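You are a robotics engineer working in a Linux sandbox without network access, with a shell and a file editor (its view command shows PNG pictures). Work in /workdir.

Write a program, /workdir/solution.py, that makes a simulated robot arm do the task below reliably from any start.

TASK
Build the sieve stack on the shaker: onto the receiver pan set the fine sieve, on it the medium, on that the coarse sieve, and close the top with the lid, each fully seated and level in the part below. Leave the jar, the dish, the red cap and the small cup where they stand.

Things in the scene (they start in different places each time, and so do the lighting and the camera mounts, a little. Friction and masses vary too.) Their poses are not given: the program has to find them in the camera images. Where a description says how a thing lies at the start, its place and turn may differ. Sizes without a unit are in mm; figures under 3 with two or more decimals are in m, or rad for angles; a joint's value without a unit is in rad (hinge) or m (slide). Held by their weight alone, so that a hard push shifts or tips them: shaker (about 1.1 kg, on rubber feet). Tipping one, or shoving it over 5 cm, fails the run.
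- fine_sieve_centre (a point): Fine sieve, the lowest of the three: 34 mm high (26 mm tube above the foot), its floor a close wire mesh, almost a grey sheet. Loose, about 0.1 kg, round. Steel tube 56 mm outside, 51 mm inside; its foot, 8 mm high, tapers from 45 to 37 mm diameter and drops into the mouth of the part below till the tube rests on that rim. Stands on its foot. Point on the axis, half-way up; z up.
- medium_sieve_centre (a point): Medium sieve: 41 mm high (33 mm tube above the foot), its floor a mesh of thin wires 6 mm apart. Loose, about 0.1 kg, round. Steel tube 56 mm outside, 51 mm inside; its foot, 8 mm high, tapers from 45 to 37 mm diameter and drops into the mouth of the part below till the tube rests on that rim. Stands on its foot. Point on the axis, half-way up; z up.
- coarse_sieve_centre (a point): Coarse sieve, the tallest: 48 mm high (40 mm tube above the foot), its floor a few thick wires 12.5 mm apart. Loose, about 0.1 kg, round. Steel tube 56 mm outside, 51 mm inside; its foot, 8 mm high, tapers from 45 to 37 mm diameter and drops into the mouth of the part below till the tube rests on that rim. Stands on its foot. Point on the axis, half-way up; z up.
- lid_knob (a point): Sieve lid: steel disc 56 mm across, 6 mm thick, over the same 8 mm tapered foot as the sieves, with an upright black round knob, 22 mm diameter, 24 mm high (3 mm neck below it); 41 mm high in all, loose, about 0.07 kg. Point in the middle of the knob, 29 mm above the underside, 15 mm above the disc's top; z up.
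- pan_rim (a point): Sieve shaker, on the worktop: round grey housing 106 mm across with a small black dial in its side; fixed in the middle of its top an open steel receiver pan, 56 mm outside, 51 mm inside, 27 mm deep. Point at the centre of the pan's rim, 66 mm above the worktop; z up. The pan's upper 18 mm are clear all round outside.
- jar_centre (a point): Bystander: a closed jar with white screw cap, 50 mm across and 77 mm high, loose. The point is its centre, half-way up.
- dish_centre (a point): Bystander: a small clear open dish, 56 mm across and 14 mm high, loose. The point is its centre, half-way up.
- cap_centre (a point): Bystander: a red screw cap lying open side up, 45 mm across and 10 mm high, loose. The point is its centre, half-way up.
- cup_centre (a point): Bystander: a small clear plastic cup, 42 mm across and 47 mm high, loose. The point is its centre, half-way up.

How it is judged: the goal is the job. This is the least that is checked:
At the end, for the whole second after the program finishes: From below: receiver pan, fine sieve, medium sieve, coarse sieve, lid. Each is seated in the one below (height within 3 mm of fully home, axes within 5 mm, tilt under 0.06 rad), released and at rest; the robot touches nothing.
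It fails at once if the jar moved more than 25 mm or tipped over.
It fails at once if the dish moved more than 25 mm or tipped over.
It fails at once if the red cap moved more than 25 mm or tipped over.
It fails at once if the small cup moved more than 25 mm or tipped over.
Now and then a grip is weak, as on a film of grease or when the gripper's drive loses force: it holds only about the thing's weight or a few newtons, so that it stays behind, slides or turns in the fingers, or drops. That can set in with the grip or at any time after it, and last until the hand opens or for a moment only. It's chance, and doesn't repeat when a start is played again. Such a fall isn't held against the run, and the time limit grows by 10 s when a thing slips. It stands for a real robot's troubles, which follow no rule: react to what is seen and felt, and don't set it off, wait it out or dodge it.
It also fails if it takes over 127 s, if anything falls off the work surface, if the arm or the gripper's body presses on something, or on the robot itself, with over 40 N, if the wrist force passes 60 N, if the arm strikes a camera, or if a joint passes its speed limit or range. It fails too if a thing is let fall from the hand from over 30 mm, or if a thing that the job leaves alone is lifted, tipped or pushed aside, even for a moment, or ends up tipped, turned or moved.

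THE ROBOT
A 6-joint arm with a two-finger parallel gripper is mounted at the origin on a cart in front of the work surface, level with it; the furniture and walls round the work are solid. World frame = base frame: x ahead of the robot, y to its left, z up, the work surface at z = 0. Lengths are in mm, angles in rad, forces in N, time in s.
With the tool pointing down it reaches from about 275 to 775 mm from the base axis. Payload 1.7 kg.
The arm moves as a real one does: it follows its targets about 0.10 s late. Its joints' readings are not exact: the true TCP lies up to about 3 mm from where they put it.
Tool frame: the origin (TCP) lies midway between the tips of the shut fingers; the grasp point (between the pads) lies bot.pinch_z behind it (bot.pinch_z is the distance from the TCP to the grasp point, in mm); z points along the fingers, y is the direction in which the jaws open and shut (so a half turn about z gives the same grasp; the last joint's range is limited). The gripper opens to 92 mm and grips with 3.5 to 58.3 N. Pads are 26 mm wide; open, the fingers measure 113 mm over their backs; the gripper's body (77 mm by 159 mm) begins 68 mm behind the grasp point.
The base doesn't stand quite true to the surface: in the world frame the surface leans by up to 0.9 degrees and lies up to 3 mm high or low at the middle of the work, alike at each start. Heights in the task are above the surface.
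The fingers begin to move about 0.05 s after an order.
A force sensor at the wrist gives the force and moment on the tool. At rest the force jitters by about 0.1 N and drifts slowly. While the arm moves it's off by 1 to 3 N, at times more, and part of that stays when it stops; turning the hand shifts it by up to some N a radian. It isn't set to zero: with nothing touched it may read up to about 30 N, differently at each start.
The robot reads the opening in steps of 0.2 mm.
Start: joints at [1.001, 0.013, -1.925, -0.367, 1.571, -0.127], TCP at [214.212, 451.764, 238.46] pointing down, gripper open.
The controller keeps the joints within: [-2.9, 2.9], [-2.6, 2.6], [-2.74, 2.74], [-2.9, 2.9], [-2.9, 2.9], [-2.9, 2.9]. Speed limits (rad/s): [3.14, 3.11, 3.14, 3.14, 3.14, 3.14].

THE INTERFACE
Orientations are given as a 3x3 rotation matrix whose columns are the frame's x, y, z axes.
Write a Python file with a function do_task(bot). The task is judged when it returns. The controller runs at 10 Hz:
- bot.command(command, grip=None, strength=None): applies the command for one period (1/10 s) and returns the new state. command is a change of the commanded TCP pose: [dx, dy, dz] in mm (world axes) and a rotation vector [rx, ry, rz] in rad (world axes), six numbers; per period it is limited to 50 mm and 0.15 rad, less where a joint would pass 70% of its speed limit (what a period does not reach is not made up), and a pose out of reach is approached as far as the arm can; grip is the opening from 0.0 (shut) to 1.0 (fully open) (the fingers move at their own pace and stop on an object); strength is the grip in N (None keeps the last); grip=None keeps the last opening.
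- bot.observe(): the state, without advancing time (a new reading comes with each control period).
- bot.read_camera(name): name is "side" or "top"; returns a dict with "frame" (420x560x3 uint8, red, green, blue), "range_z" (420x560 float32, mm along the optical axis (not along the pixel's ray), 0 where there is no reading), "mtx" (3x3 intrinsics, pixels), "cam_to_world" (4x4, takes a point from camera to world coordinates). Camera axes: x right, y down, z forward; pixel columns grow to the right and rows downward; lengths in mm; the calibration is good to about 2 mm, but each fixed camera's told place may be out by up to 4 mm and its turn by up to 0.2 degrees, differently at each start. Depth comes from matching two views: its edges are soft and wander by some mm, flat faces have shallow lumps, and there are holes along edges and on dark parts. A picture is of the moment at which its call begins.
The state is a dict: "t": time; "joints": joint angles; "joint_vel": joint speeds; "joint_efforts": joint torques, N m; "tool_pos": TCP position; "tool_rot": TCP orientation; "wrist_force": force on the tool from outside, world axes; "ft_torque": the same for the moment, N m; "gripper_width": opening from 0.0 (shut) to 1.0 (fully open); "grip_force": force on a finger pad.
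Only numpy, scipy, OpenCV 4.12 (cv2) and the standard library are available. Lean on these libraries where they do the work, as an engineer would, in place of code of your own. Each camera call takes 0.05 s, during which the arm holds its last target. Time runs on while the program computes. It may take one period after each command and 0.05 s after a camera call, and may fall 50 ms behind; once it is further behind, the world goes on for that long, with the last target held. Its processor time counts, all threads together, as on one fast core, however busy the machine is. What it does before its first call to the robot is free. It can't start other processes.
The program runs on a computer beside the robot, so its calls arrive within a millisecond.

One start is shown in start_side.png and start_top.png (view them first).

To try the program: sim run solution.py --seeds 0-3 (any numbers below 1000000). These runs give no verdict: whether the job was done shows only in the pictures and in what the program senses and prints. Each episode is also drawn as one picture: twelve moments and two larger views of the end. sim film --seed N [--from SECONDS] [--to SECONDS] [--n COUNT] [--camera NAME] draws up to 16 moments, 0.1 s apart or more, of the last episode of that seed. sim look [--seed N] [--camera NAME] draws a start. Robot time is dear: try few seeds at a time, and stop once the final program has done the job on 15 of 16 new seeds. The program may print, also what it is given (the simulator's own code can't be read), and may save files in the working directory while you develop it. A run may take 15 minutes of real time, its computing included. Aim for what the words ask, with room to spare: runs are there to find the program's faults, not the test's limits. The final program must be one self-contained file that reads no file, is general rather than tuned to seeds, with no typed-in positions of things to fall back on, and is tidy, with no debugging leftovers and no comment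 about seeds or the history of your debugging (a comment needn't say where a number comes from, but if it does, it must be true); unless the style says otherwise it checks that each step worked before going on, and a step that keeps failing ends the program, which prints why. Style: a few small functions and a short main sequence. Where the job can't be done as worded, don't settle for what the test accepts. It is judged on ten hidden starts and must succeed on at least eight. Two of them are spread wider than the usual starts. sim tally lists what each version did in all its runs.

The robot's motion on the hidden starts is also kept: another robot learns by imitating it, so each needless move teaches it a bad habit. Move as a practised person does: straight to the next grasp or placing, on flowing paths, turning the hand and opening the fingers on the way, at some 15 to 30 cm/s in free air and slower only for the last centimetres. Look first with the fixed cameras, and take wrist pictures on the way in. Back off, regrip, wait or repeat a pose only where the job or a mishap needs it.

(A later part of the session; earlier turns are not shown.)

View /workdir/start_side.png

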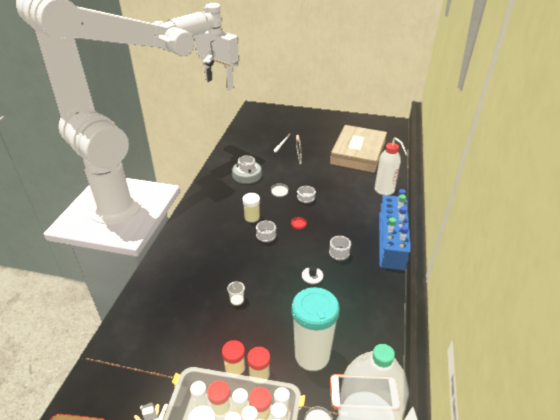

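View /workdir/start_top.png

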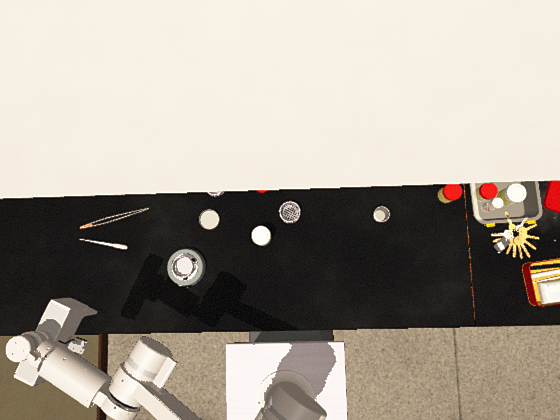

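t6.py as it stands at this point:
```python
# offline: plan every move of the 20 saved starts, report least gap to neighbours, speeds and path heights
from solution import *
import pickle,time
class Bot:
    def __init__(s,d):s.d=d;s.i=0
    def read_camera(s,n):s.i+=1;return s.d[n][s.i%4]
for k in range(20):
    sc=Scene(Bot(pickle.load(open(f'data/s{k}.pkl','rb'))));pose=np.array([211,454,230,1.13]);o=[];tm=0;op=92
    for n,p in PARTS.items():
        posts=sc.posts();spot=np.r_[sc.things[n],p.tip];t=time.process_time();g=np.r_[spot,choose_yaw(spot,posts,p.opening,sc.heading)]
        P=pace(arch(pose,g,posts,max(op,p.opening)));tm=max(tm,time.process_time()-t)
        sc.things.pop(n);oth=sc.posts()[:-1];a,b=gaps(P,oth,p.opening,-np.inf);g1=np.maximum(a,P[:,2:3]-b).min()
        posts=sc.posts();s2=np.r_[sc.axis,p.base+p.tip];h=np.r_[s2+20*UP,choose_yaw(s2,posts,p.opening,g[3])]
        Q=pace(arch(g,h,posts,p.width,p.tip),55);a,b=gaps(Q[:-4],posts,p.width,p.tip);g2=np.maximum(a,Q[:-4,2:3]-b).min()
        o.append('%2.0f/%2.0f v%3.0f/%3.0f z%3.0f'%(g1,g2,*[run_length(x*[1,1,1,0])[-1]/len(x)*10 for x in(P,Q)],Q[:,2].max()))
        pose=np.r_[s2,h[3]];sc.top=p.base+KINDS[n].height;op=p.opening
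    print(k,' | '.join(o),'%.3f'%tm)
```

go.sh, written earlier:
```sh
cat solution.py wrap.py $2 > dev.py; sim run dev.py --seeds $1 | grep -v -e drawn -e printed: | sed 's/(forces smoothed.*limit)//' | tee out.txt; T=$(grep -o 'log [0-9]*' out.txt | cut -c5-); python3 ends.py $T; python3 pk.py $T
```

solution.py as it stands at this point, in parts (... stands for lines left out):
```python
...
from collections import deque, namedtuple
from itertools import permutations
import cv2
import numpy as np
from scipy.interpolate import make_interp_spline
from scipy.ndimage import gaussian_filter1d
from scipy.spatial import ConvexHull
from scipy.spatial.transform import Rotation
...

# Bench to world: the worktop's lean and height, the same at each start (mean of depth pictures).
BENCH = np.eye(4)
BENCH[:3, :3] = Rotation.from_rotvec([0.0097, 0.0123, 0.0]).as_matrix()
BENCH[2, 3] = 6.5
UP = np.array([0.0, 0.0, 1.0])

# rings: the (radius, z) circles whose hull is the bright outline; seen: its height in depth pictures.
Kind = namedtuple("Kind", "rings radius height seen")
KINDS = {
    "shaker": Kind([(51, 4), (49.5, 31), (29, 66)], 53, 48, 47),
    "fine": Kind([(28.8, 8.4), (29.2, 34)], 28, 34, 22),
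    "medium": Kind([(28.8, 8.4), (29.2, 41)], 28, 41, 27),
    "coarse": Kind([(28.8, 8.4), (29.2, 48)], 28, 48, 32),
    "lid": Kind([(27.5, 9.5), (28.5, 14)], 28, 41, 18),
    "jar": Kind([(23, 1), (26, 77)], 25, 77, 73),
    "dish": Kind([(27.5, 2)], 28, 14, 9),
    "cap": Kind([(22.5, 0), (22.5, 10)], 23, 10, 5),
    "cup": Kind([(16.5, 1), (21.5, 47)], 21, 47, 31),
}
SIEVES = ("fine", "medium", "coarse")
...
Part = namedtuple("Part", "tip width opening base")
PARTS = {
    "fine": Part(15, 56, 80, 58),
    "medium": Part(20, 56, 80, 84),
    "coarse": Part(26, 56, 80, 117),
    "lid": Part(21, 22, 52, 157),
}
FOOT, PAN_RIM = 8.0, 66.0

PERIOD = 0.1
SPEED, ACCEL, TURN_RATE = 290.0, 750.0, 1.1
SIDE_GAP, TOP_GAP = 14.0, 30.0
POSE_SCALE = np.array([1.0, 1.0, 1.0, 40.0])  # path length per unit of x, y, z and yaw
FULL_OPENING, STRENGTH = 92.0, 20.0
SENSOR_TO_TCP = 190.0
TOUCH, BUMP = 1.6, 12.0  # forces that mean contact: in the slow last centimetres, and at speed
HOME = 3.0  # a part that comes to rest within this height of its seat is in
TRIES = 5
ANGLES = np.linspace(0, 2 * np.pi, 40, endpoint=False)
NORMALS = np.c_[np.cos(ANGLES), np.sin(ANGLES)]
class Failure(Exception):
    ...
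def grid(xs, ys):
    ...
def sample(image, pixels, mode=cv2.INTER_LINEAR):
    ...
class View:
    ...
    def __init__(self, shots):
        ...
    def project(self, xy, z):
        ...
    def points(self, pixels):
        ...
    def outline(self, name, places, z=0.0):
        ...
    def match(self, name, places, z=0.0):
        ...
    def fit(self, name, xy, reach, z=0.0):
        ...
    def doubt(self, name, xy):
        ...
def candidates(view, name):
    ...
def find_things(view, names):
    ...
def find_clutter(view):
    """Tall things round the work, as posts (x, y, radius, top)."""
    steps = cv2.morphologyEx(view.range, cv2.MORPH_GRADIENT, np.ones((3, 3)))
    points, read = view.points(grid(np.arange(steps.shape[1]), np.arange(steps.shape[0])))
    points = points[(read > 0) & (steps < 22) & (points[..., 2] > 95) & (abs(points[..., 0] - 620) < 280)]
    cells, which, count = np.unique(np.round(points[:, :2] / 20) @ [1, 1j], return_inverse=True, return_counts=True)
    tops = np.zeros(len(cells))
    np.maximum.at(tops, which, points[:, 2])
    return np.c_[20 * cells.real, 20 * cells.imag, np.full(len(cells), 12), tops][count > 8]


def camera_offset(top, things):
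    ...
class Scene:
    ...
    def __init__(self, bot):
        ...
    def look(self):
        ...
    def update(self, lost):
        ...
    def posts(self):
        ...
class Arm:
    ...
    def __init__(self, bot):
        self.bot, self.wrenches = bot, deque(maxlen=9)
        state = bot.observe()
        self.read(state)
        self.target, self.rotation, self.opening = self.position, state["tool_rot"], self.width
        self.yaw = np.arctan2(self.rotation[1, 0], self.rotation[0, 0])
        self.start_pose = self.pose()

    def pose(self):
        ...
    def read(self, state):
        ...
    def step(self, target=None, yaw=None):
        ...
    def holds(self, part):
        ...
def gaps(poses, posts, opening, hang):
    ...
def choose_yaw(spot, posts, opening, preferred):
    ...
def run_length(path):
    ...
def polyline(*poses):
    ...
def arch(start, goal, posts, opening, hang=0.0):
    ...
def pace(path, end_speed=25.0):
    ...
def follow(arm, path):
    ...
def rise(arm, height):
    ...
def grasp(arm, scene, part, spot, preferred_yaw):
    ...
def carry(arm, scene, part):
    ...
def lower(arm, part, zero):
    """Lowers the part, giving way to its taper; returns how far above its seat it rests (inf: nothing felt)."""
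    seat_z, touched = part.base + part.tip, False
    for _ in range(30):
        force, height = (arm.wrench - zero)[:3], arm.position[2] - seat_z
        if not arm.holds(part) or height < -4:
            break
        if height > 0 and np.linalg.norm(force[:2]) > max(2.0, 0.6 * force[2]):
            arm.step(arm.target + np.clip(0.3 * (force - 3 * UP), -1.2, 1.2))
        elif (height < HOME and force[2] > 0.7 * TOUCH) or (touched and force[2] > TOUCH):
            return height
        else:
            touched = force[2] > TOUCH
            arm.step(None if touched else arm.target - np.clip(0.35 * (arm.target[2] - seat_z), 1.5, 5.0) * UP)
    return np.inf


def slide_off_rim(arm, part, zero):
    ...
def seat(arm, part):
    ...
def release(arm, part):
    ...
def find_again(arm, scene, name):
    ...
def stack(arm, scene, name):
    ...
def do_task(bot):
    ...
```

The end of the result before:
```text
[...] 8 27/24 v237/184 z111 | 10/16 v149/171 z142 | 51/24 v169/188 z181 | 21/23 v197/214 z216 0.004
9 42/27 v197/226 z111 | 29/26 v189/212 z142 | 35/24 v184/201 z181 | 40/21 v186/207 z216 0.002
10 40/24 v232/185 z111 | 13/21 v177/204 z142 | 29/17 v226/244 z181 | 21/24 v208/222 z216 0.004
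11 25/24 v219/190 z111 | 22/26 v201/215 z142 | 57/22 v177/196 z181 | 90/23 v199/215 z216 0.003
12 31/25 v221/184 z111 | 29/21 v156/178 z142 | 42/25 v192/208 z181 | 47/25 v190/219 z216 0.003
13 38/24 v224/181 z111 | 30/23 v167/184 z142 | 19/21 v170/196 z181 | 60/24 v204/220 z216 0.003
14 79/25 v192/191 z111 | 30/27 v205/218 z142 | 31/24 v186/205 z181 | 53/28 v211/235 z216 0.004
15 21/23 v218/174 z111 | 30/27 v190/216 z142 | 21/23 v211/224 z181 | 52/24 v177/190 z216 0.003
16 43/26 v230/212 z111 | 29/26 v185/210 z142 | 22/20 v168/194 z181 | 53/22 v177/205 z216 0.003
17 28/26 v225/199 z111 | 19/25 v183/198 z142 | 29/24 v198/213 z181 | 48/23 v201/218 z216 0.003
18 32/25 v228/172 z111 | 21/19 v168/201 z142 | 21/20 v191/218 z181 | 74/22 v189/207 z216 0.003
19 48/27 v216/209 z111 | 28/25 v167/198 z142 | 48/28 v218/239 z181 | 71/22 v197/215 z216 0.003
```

```bash
cd /workdir; python3 - <<'E'
s=open('solution.py').read()
def rep(a,b):
    global s
    assert s.count(a)==1,(a,s.count(a))
    s=s.replace(a,b)
rep("SIDE_GAP, TOP_GAP = 14.0, 30.0","SIDE_GAP, TOP_GAP = 20.0, 30.0  # room kept beside and above things in passing")
rep("# rings: the (radius, z) circles whose hull is the bright outline; seen: its height in depth pictures.",
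    "# rings: the (radius, z) circles whose hull is the bright outline; radius, height: its size as an obstacle\n# (for the shaker, without the pan); seen: its height in depth pictures.")
rep('''    points = points[(read > 0) & (steps < 22) & (points[..., 2] > 95) & (abs(points[..., 0] - 620) < 280)]
''','''    ahead_of_arm = (points[..., 0] > 340) & (points[..., 0] < 900)
    points = points[(read > 0) & (steps < 22) & (points[..., 2] > 95) & ahead_of_arm]
''')
rep("        self.bot, self.wrenches = bot, deque(maxlen=9)\n","        self.bot, self.wrenches = bot, deque(maxlen=9)  # the latest force and moment readings\n")
rep('''        if height > 0 and np.linalg.norm(force[:2]) > max(2.0, 0.6 * force[2]):
''','''        if height > 0 and np.linalg.norm(force[:2]) > max(2.0, 0.6 * force[2]):  # on the taper
''')
rep('''            touched = force[2] > TOUCH
''','''            touched = force[2] > TOUCH  # an early touch must last for a second reading
''')
open('solution.py','w').write(s)
E
OMP_NUM_THREADS=1 python3 t6.py | grep -oE '[0-9]+/[0-9]+ v' | tr '/ v' '\n\n\n' | grep . | sort -n | head -8 | tr '\n' ' '; echo
cat > crop.py <<'E'
import cv2,sys,re,numpy as np
ims=[]
for seed,f in re.findall(r'seed (\d+) drawn, picture: (\S+)',open(sys.argv[1]).read()):
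    im=cv2.imread(f);a=cv2.resize(im[45:180,100:215],(400,470),interpolation=cv2.INTER_CUBIC);b=cv2.resize(im[765:1035,800:1030],(400,470),interpolation=cv2.INTER_CUBIC)
    x=cv2.convertScaleAbs(np.hstack([a,b]),alpha=1.7);cv2.putText(x,seed,(5,25),0,.8,(0,0,255),2);ims.append(x)
cv2.imwrite('pics/val.png',np.vstack([np.hstack(ims[i:i+2]) for i in range(0,len(ims),2)]))
E
sim run solution.py --seeds 1000-1007 > v1.txt; grep -v drawn v1.txt | sed 's/(forces smoothed.*limit)//'; python3 crop.py v1.txt
```

View /workdir/pics/val.png

```text
10 13 13 16 17 19 19 20 
seed 1000: ran (23.81 s, 0.66 s of it while the program computed)
  peaks : {'wrist_N': 6.67, 'joint_speed': 0.51}
seed 1001: ran (21.46 s, 0.81 s of it while the program computed)
  peaks : {'wrist_N': 8.91, 'joint_speed': 0.34}
seed 1002: ran (22.47 s, 0.72 s of it while the program computed)
  peaks : {'wrist_N': 7.19, 'joint_speed': 0.43}
seed 1003: ran (24.2 s, 1.55 s of it while the program computed)
  peaks : {'wrist_N': 9.57, 'joint_speed': 0.3}
seed 1004: ran (22.67 s, 0.53 s of it while the program computed)
  peaks : {'wrist_N': 6.51, 'joint_speed': 0.45}
  printed:
    lid: slipped, or did not come home
seed 1005: ran (26.88 s, 0.63 s of it while the program computed)
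  peaks : {'wrist_N': 5.72, 'joint_speed': 0.49}
  printed:
    coarse: slipped, or did not come home
seed 1006: ran (26.69 s, 0.44 s of it while the program computed)
  peaks : {'wrist_N': 9.92, 'joint_speed': 0.37}
  printed:
    lid: slipped, or did not come home
seed 1007: ran (22.21 s, 0.46 s of it while the program computed)
  peaks : {'wrist_N': 11.53, 'joint_speed': 0.34}
8 run
```

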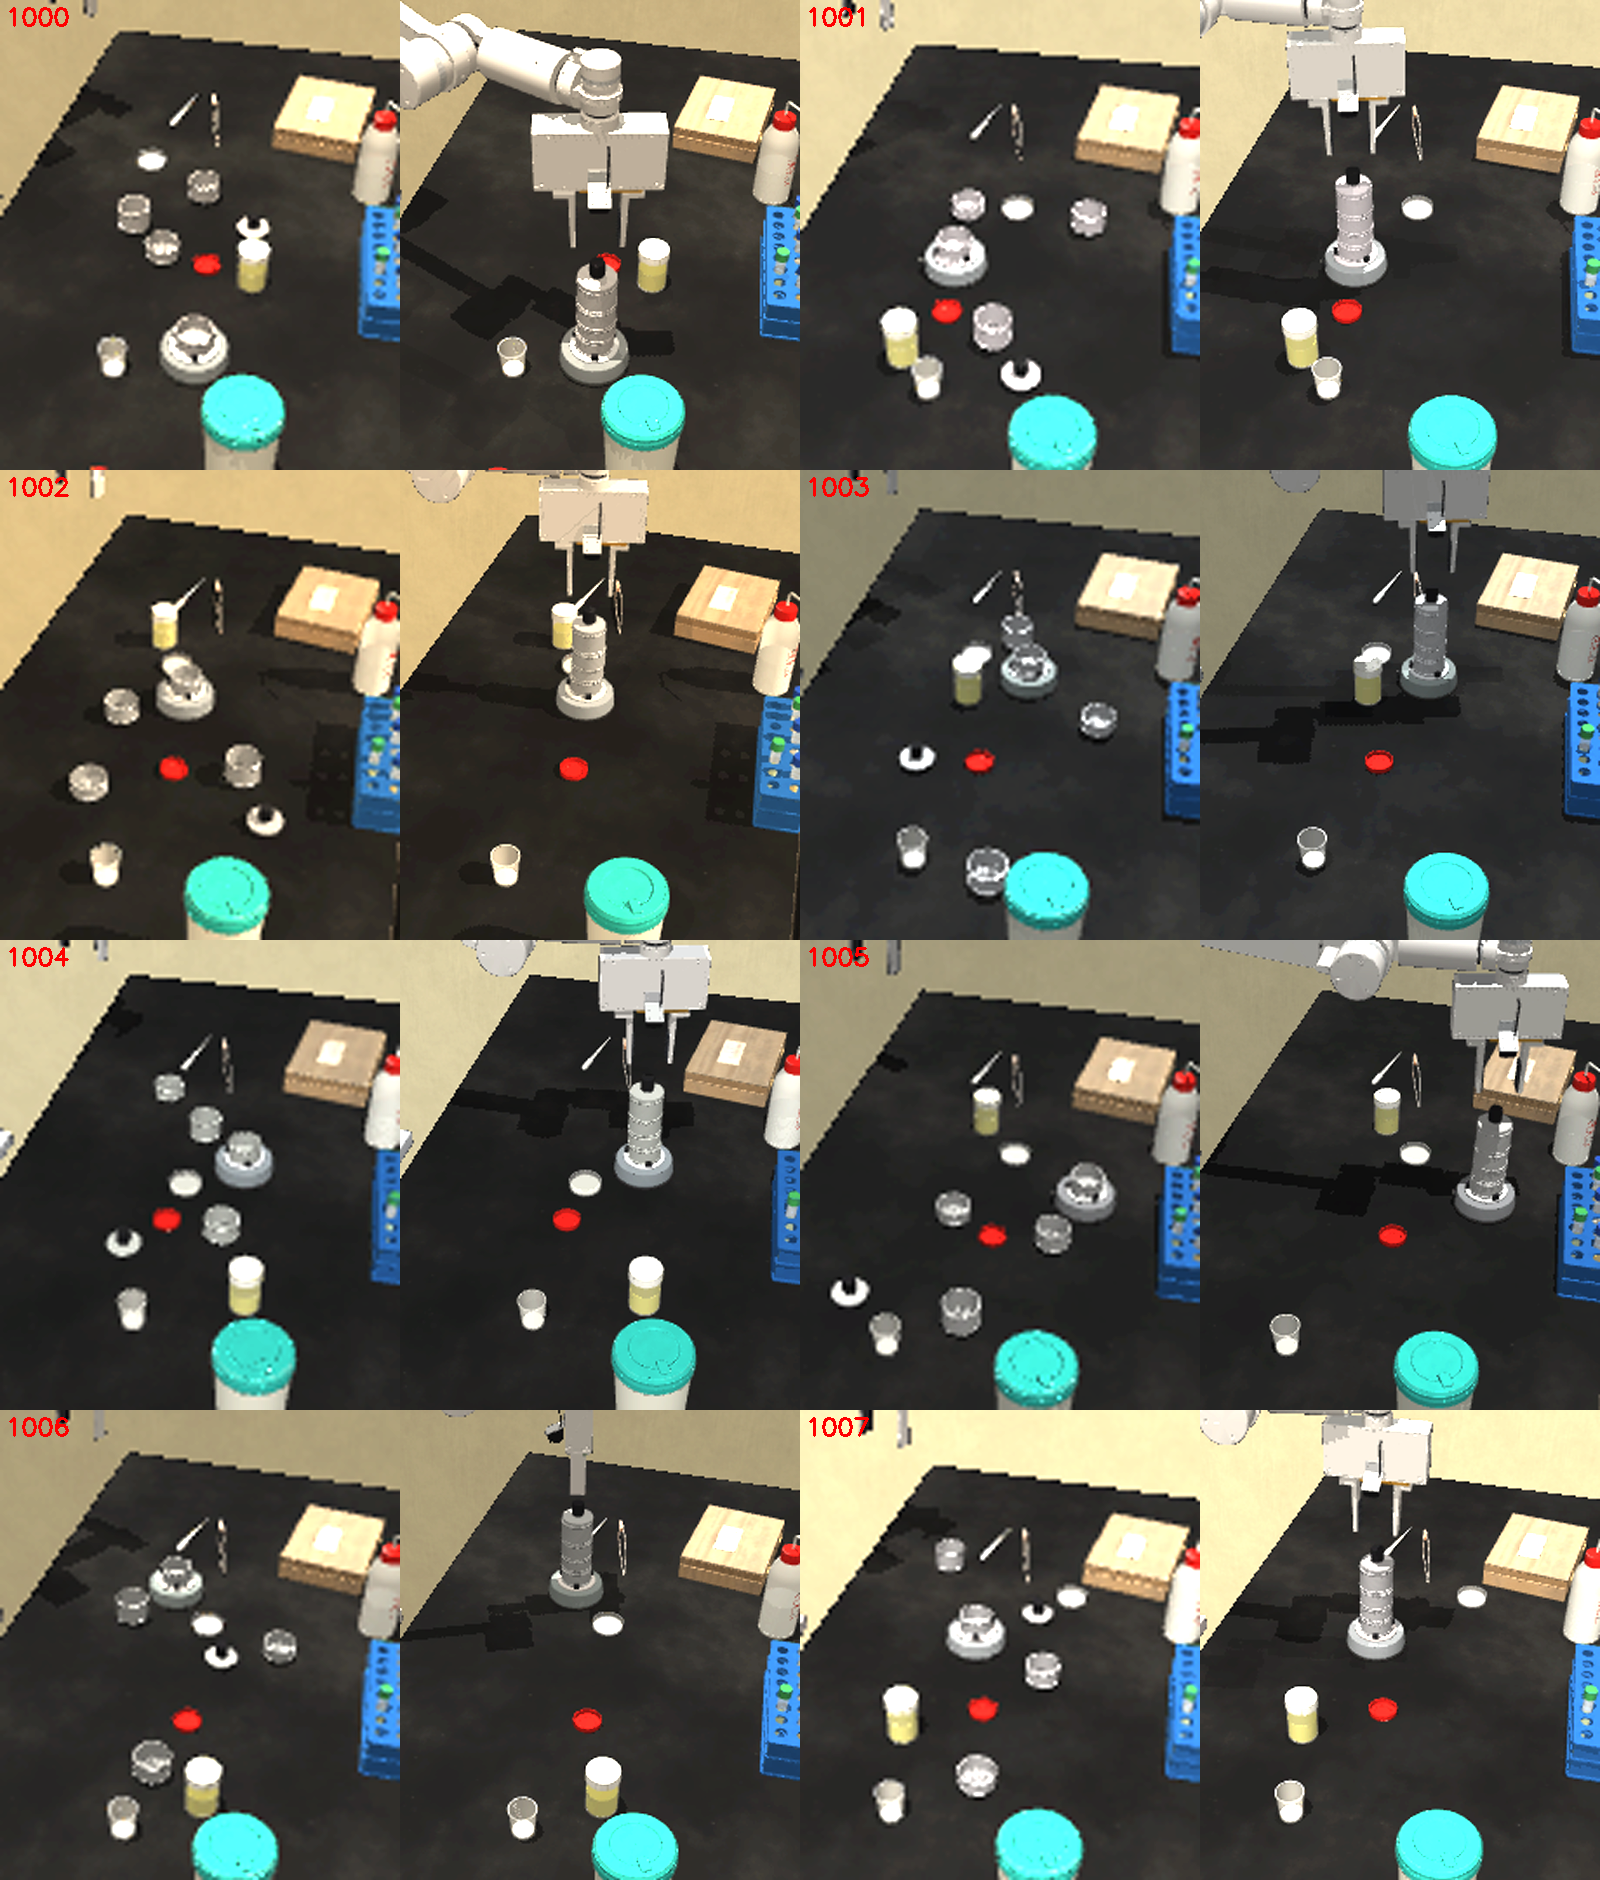

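```bash
cd /workdir; sim film --seed 1004 --from 14 --to 20 --n 16; sim film --seed 1005 --from 12 --to 20 --n 16; sim film --seed 1006 --from 19 --to 25 --n 16
```

```text
picture: /workdir/pics/part_1_1004.png
picture: /workdir/pics/part_2_1005.png
picture: /workdir/pics/part_3_1006.png
```

View /workdir/pics/part_1_1004.png

View /workdir/pics/part_2_1005.png

View /workdir/pics/part_3_1006.png

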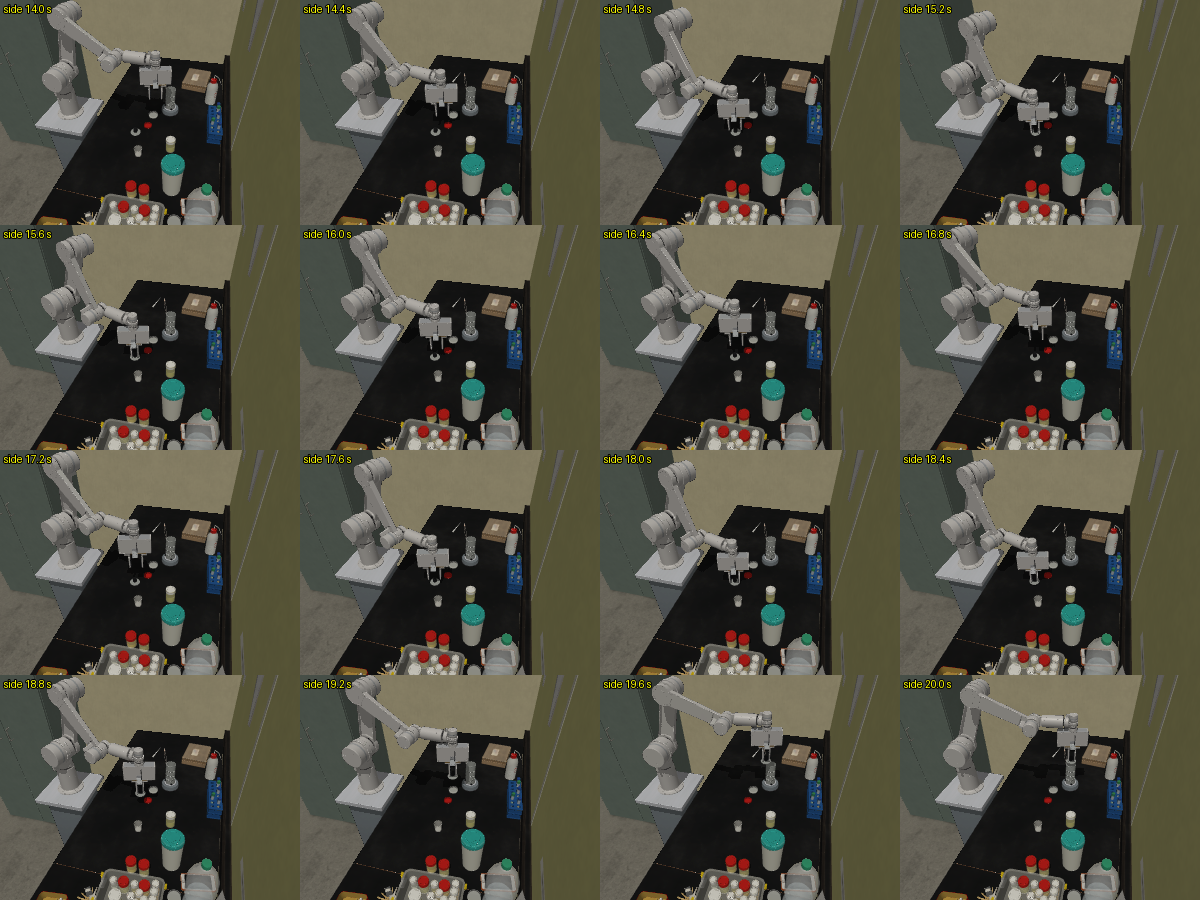

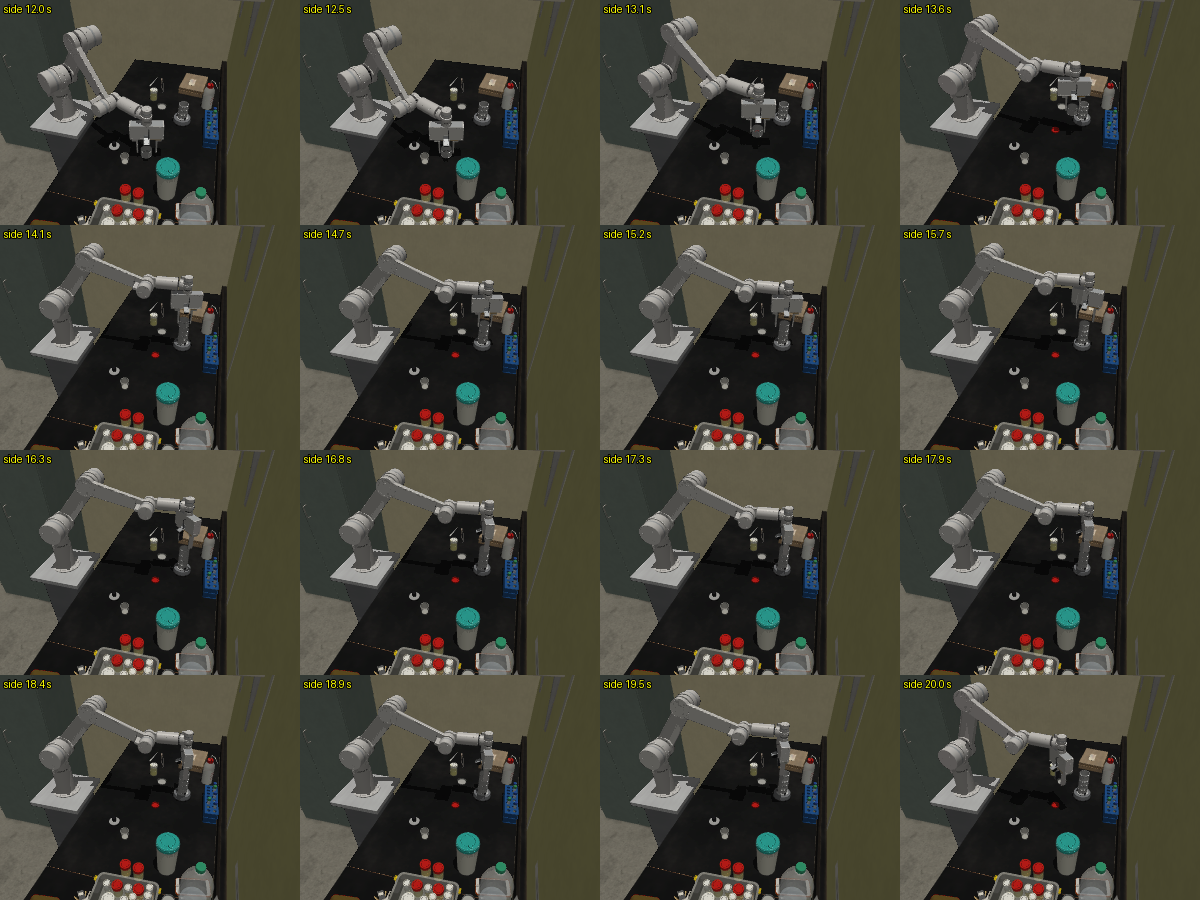

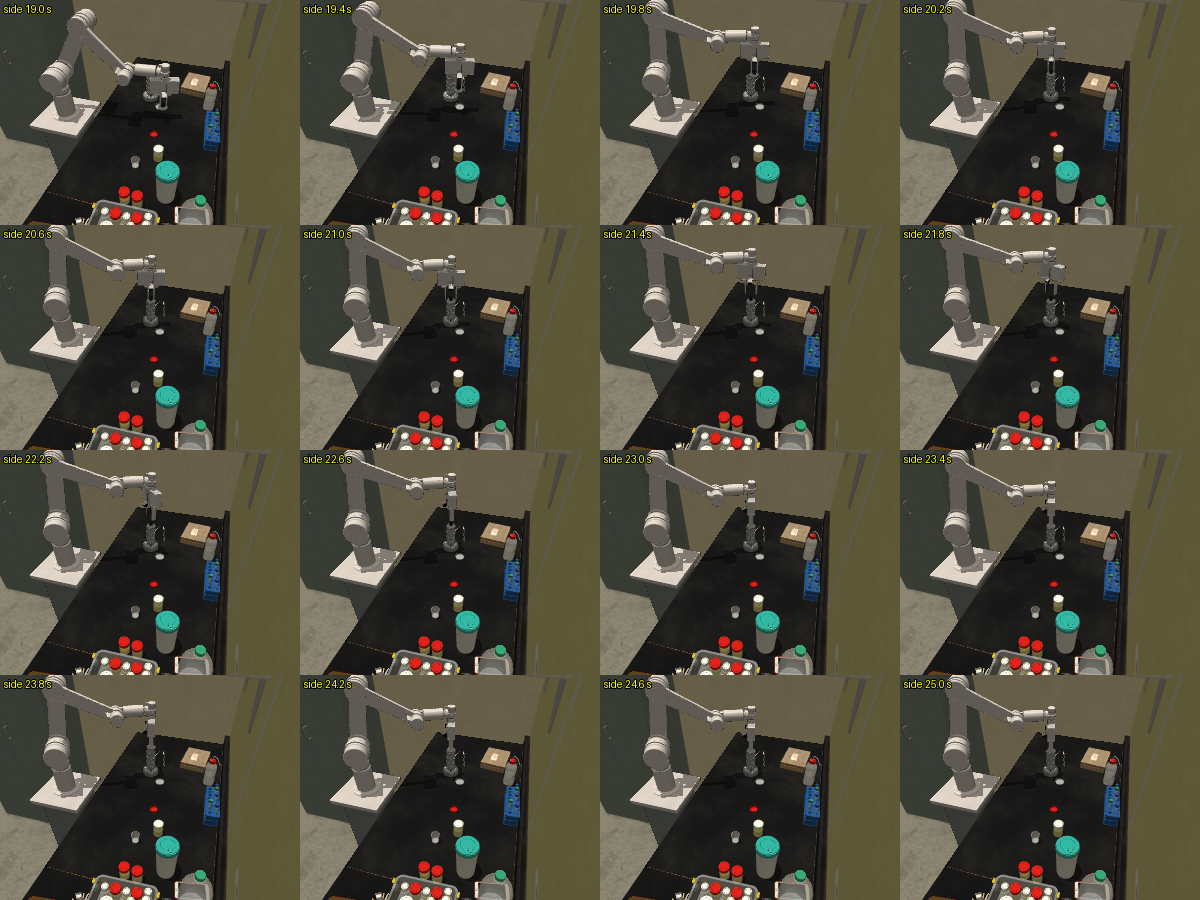

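```bash
cd /workdir; bash go.sh 1005-1006
```

```text
seed 1005: ran (22.99 s, 0.44 s of it while the program computed)
  peaks : {'wrist_N': 5.7, 'joint_speed': 0.42}
    log 07489 t 21.5917 [-2.5 -5.2] y2.0 y2.0 1.0 y1.8 y1.8 0.4 y1.8 y1.8 0.4 y1.8 y1.8 0.6
seed 1006: ran (22.94 s, 0.39 s of it while the program computed)
  peaks : {'wrist_N': 9.93, 'joint_speed': 0.37}
    log 41054 t 21.5417 [0.8 0.5] y1.8 y1.8 -0.4 y1.8 y1.8 -0.2 y1.4 y1.4 0.5 y1.8 y1.8 0.1
2 run
07489
   t5.6 Fz -0.8 0.0 0.2 -0.1 -0.9 -0.2 -0.5 5.3 | Fxy 1.0 h 0.95 g 20.0-20.0 w 56.5-56.5
   t9.5 Fz -0.5 0.3 -0.1 -0.3 0.0 0.2 0.3 5.8 | Fxy 1.0 h 0.35 g 20.0-20.0 w 55.7-55.7
   t14.8 Fz 0.3 0.3 -0.5 -0.1 0.0 -0.2 -0.1 5.1 | Fxy 1.2 h 0.40 g 20.0-20.0 w 56.3-56.3
   t20.9 Fz -0.8 -0.2 -0.9 -0.9 -0.9 -1.1 -0.6 2.0 | Fxy 1.3 h 0.60 g 19.7-19.9 w 21.5-21.5
41054
   t5.8 Fz 0.7 -0.5 0.0 -0.6 -0.0 0.1 0.0 -0.8 8.8 | Fxy 1.5 h -0.3 g 20.0-20.0 w 55.3-55.3
   t11.9 Fz -0.3 -0.3 -0.2 0.0 0.3 -0.2 -0.1 -0.1 8.8 | Fxy 1.5 h -0.2 g 20.0-20.0 w 55.9-55.9
   t16.0 Fz -1.9 -0.3 -0.4 -1.1 -0.5 -0.3 -0.2 6.5 | Fxy 1.2 h 0.53 g 20.0-20.0 w 54.5-54.5
   t20.8 Fz -0.7 0.1 -0.7 -0.6 -0.5 0.0 -0.2 1.1 | Fxy 0.4 h 0.07 g 20.0-20.0 w 21.5-21.5
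```

```bash
cd /workdir; sim run solution.py --seeds 1008-1015 > v2.txt; grep -v drawn v2.txt | sed 's/(forces smoothed.*limit)//'; python3 crop.py v2.txt
```

View /workdir/pics/val.png

```text
seed 1008: ran (26.23 s, 0.58 s of it while the program computed)
  peaks : {'wrist_N': 11.3, 'joint_speed': 0.36}
seed 1009: ran (21.85 s, 0.4 s of it while the program computed)
  peaks : {'wrist_N': 10.06, 'joint_speed': 0.39}
seed 1010: ran (26.05 s, 1.6 s of it while the program computed)
  peaks : {'wrist_N': 6.53, 'joint_speed': 0.36}
seed 1011: ran (22.67 s, 0.62 s of it while the program computed)
  peaks : {'wrist_N': 8.82, 'joint_speed': 0.47}
seed 1012: ran (22.44 s, 0.29 s of it while the program computed)
  peaks : {'wrist_N': 8.72, 'joint_speed': 0.37}
seed 1013: ran (22.91 s, 0.36 s of it while the program computed)
  peaks : {'wrist_N': 11.78, 'joint_speed': 0.34}
seed 1014: ran (23.92 s, 0.37 s of it while the program computed)
  peaks : {'wrist_N': 9.99, 'joint_speed': 0.37}
seed 1015: ran (21.67 s, 0.32 s of it while the program computed)
  peaks : {'wrist_N': 6.61, 'joint_speed': 0.36}
8 run
```

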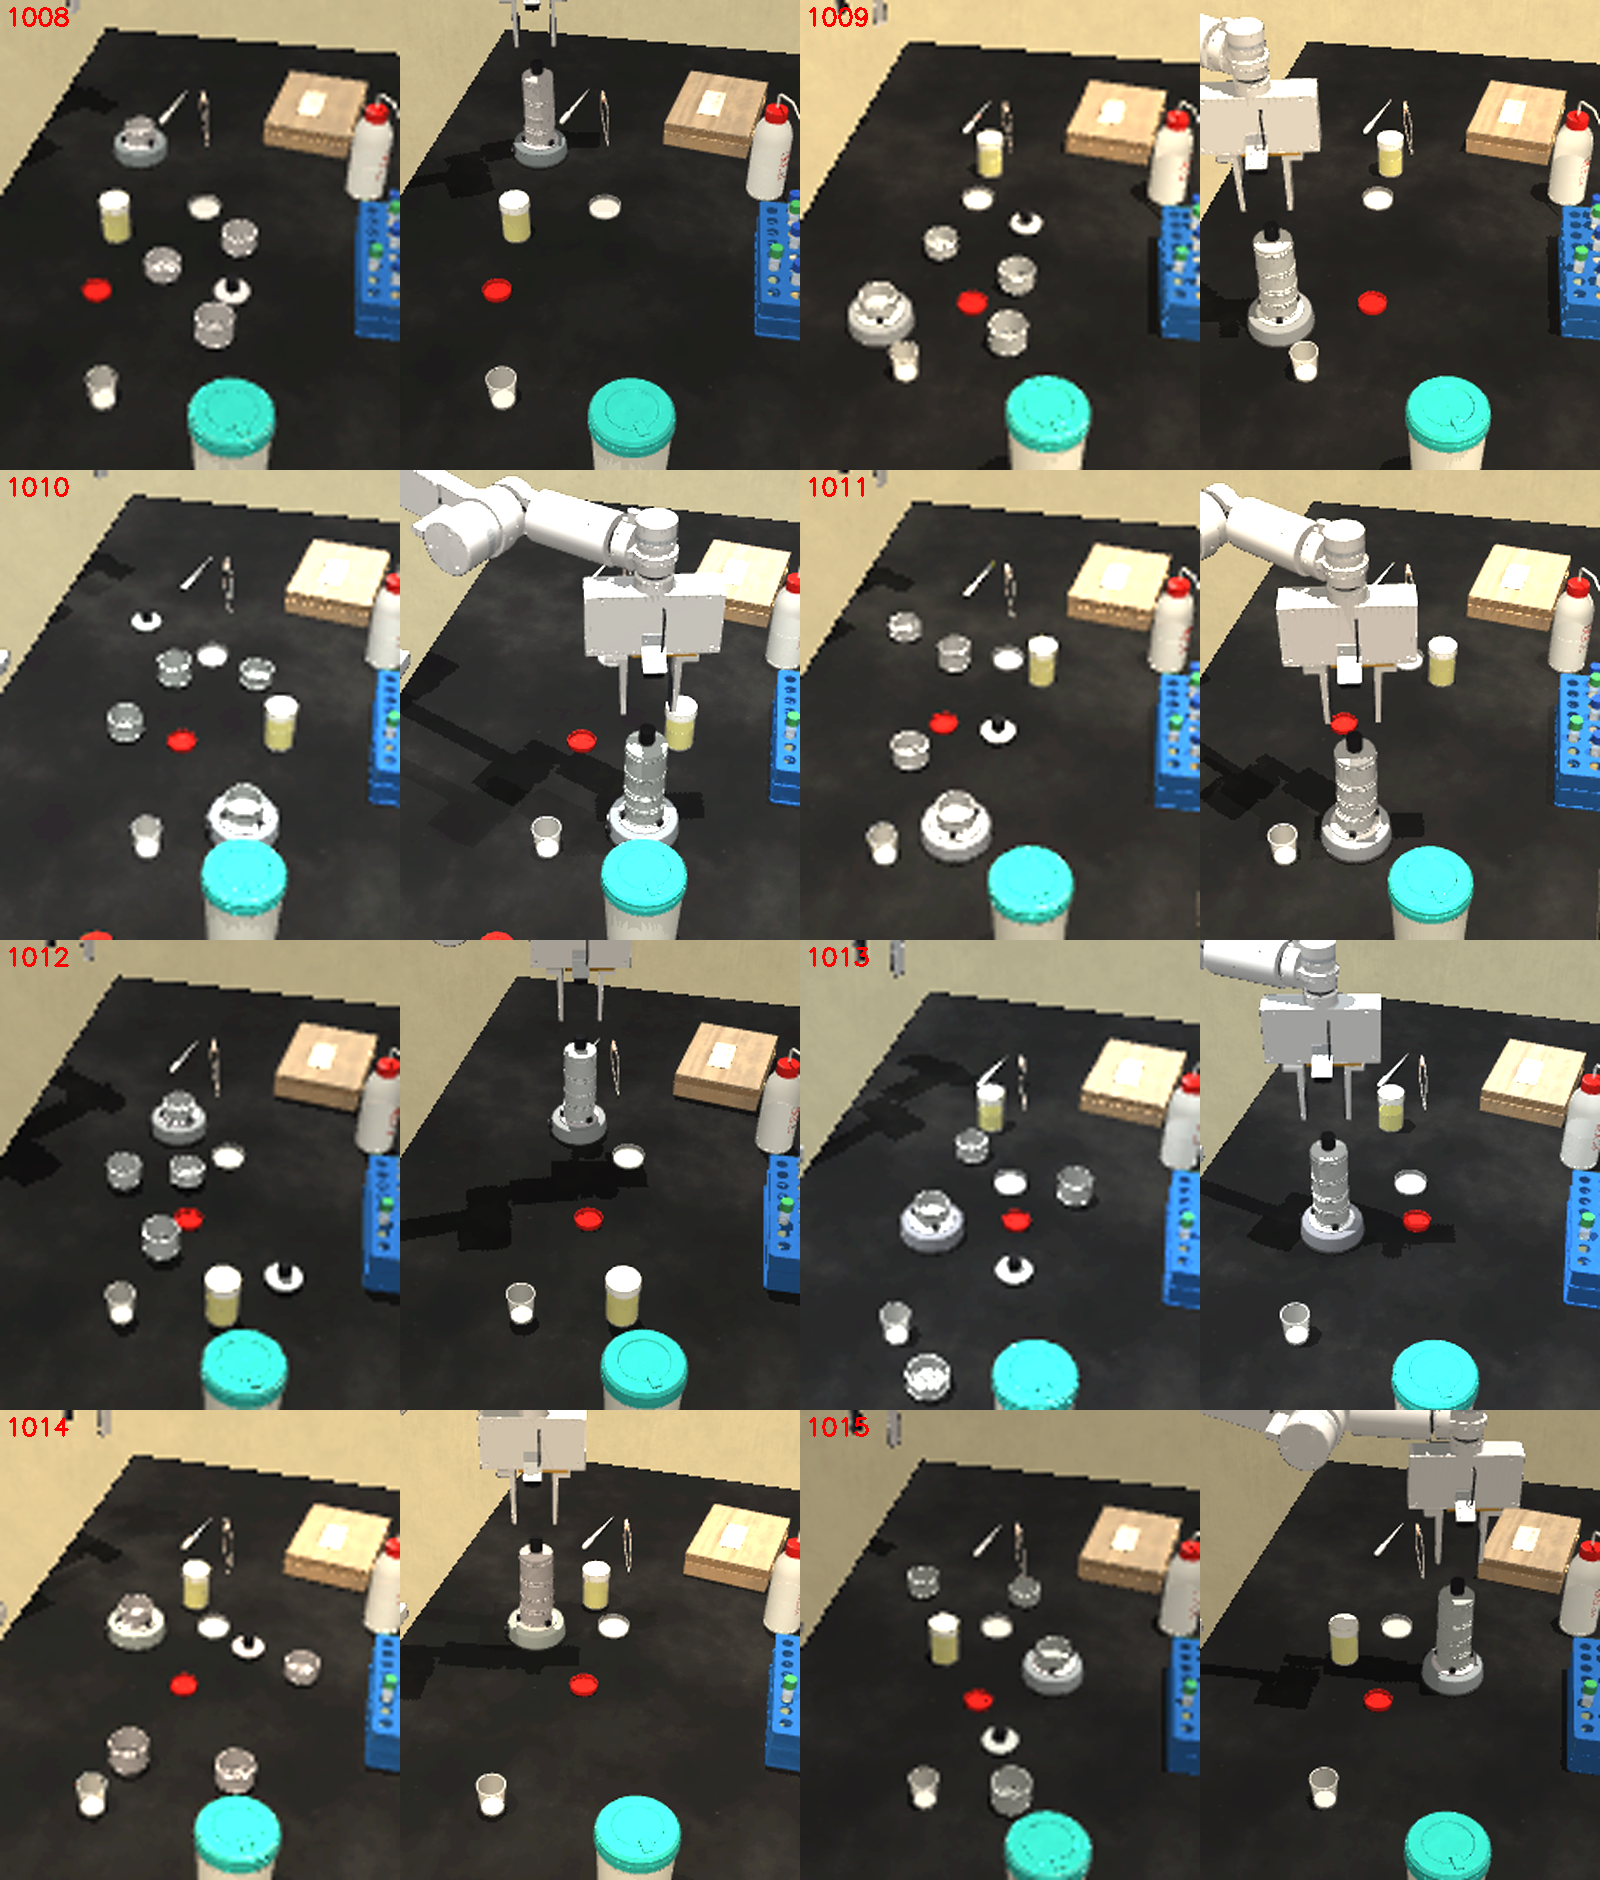

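```bash
cd /workdir; sim tally; grep -n -e 'open(' -e seed -e dbg -e 'print(' solution.py; mkdir -p dev && mv t?.py exp?.py per.py mot.py wrap.py dev.py probe.py geo.py hand.py kin.py z.py view.py mont.py show.py pk.py ends.py crop.py go.sh *.txt data logs dev/; ls
```

```text
version 1, probe.py: 4 runs, on seeds 0-3; peak wrist force 0 N, highest fall 0 mm, largest shift of a thing to be left alone 0 mm
version 2, probe.py: 16 runs, on seeds 4-19; peak wrist force 0 N, highest fall 0 mm, largest shift of a thing to be left alone 0 mm
version 3, dev.py: 2 runs, on seeds 0-1; peak wrist force 39 N, highest fall 0 mm, largest shift of a thing to be left alone 0 mm
version 4, dev.py: 4 runs, on seeds 0-3; peak wrist force 25 N, highest fall 0 mm, largest shift of a thing to be left alone 0 mm
version 5, dev.py: 2 runs, on seeds 2-3; peak wrist force 16 N, highest fall 108 mm, largest shift of a thing to be left alone 32 mm
version 6, dev.py: 8 runs, on seeds 4-11; peak wrist force 11 N, highest fall 0 mm, largest shift of a thing to be left alone 0 mm
version 7, dev.py: 4 runs, on seeds 12-15; peak wrist force 27 N, highest fall 98 mm, largest shift of a thing to be left alone 0 mm
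version 8, dev.py: 4 runs, on seeds 16-19; peak wrist force 15 N, highest fall 0 mm, largest shift of a thing to be left alone 0 mm
version 9, solution.py as it stands: 16 runs, on seeds 1000-1015; peak wrist force 12 N, highest fall 0 mm, largest shift of a thing to be left alone 0 mm
version 10, dev.py: 2 runs, on seeds 1005-1006; peak wrist force 10 N, highest fall 0 mm, largest shift of a thing to be left alone 0 mm
464:        print(f"{name}: slipped, or did not come home")
483:        print(f"Stopped: {failure}")
dev
pics
solution.py
start_side.png
start_top.png
```

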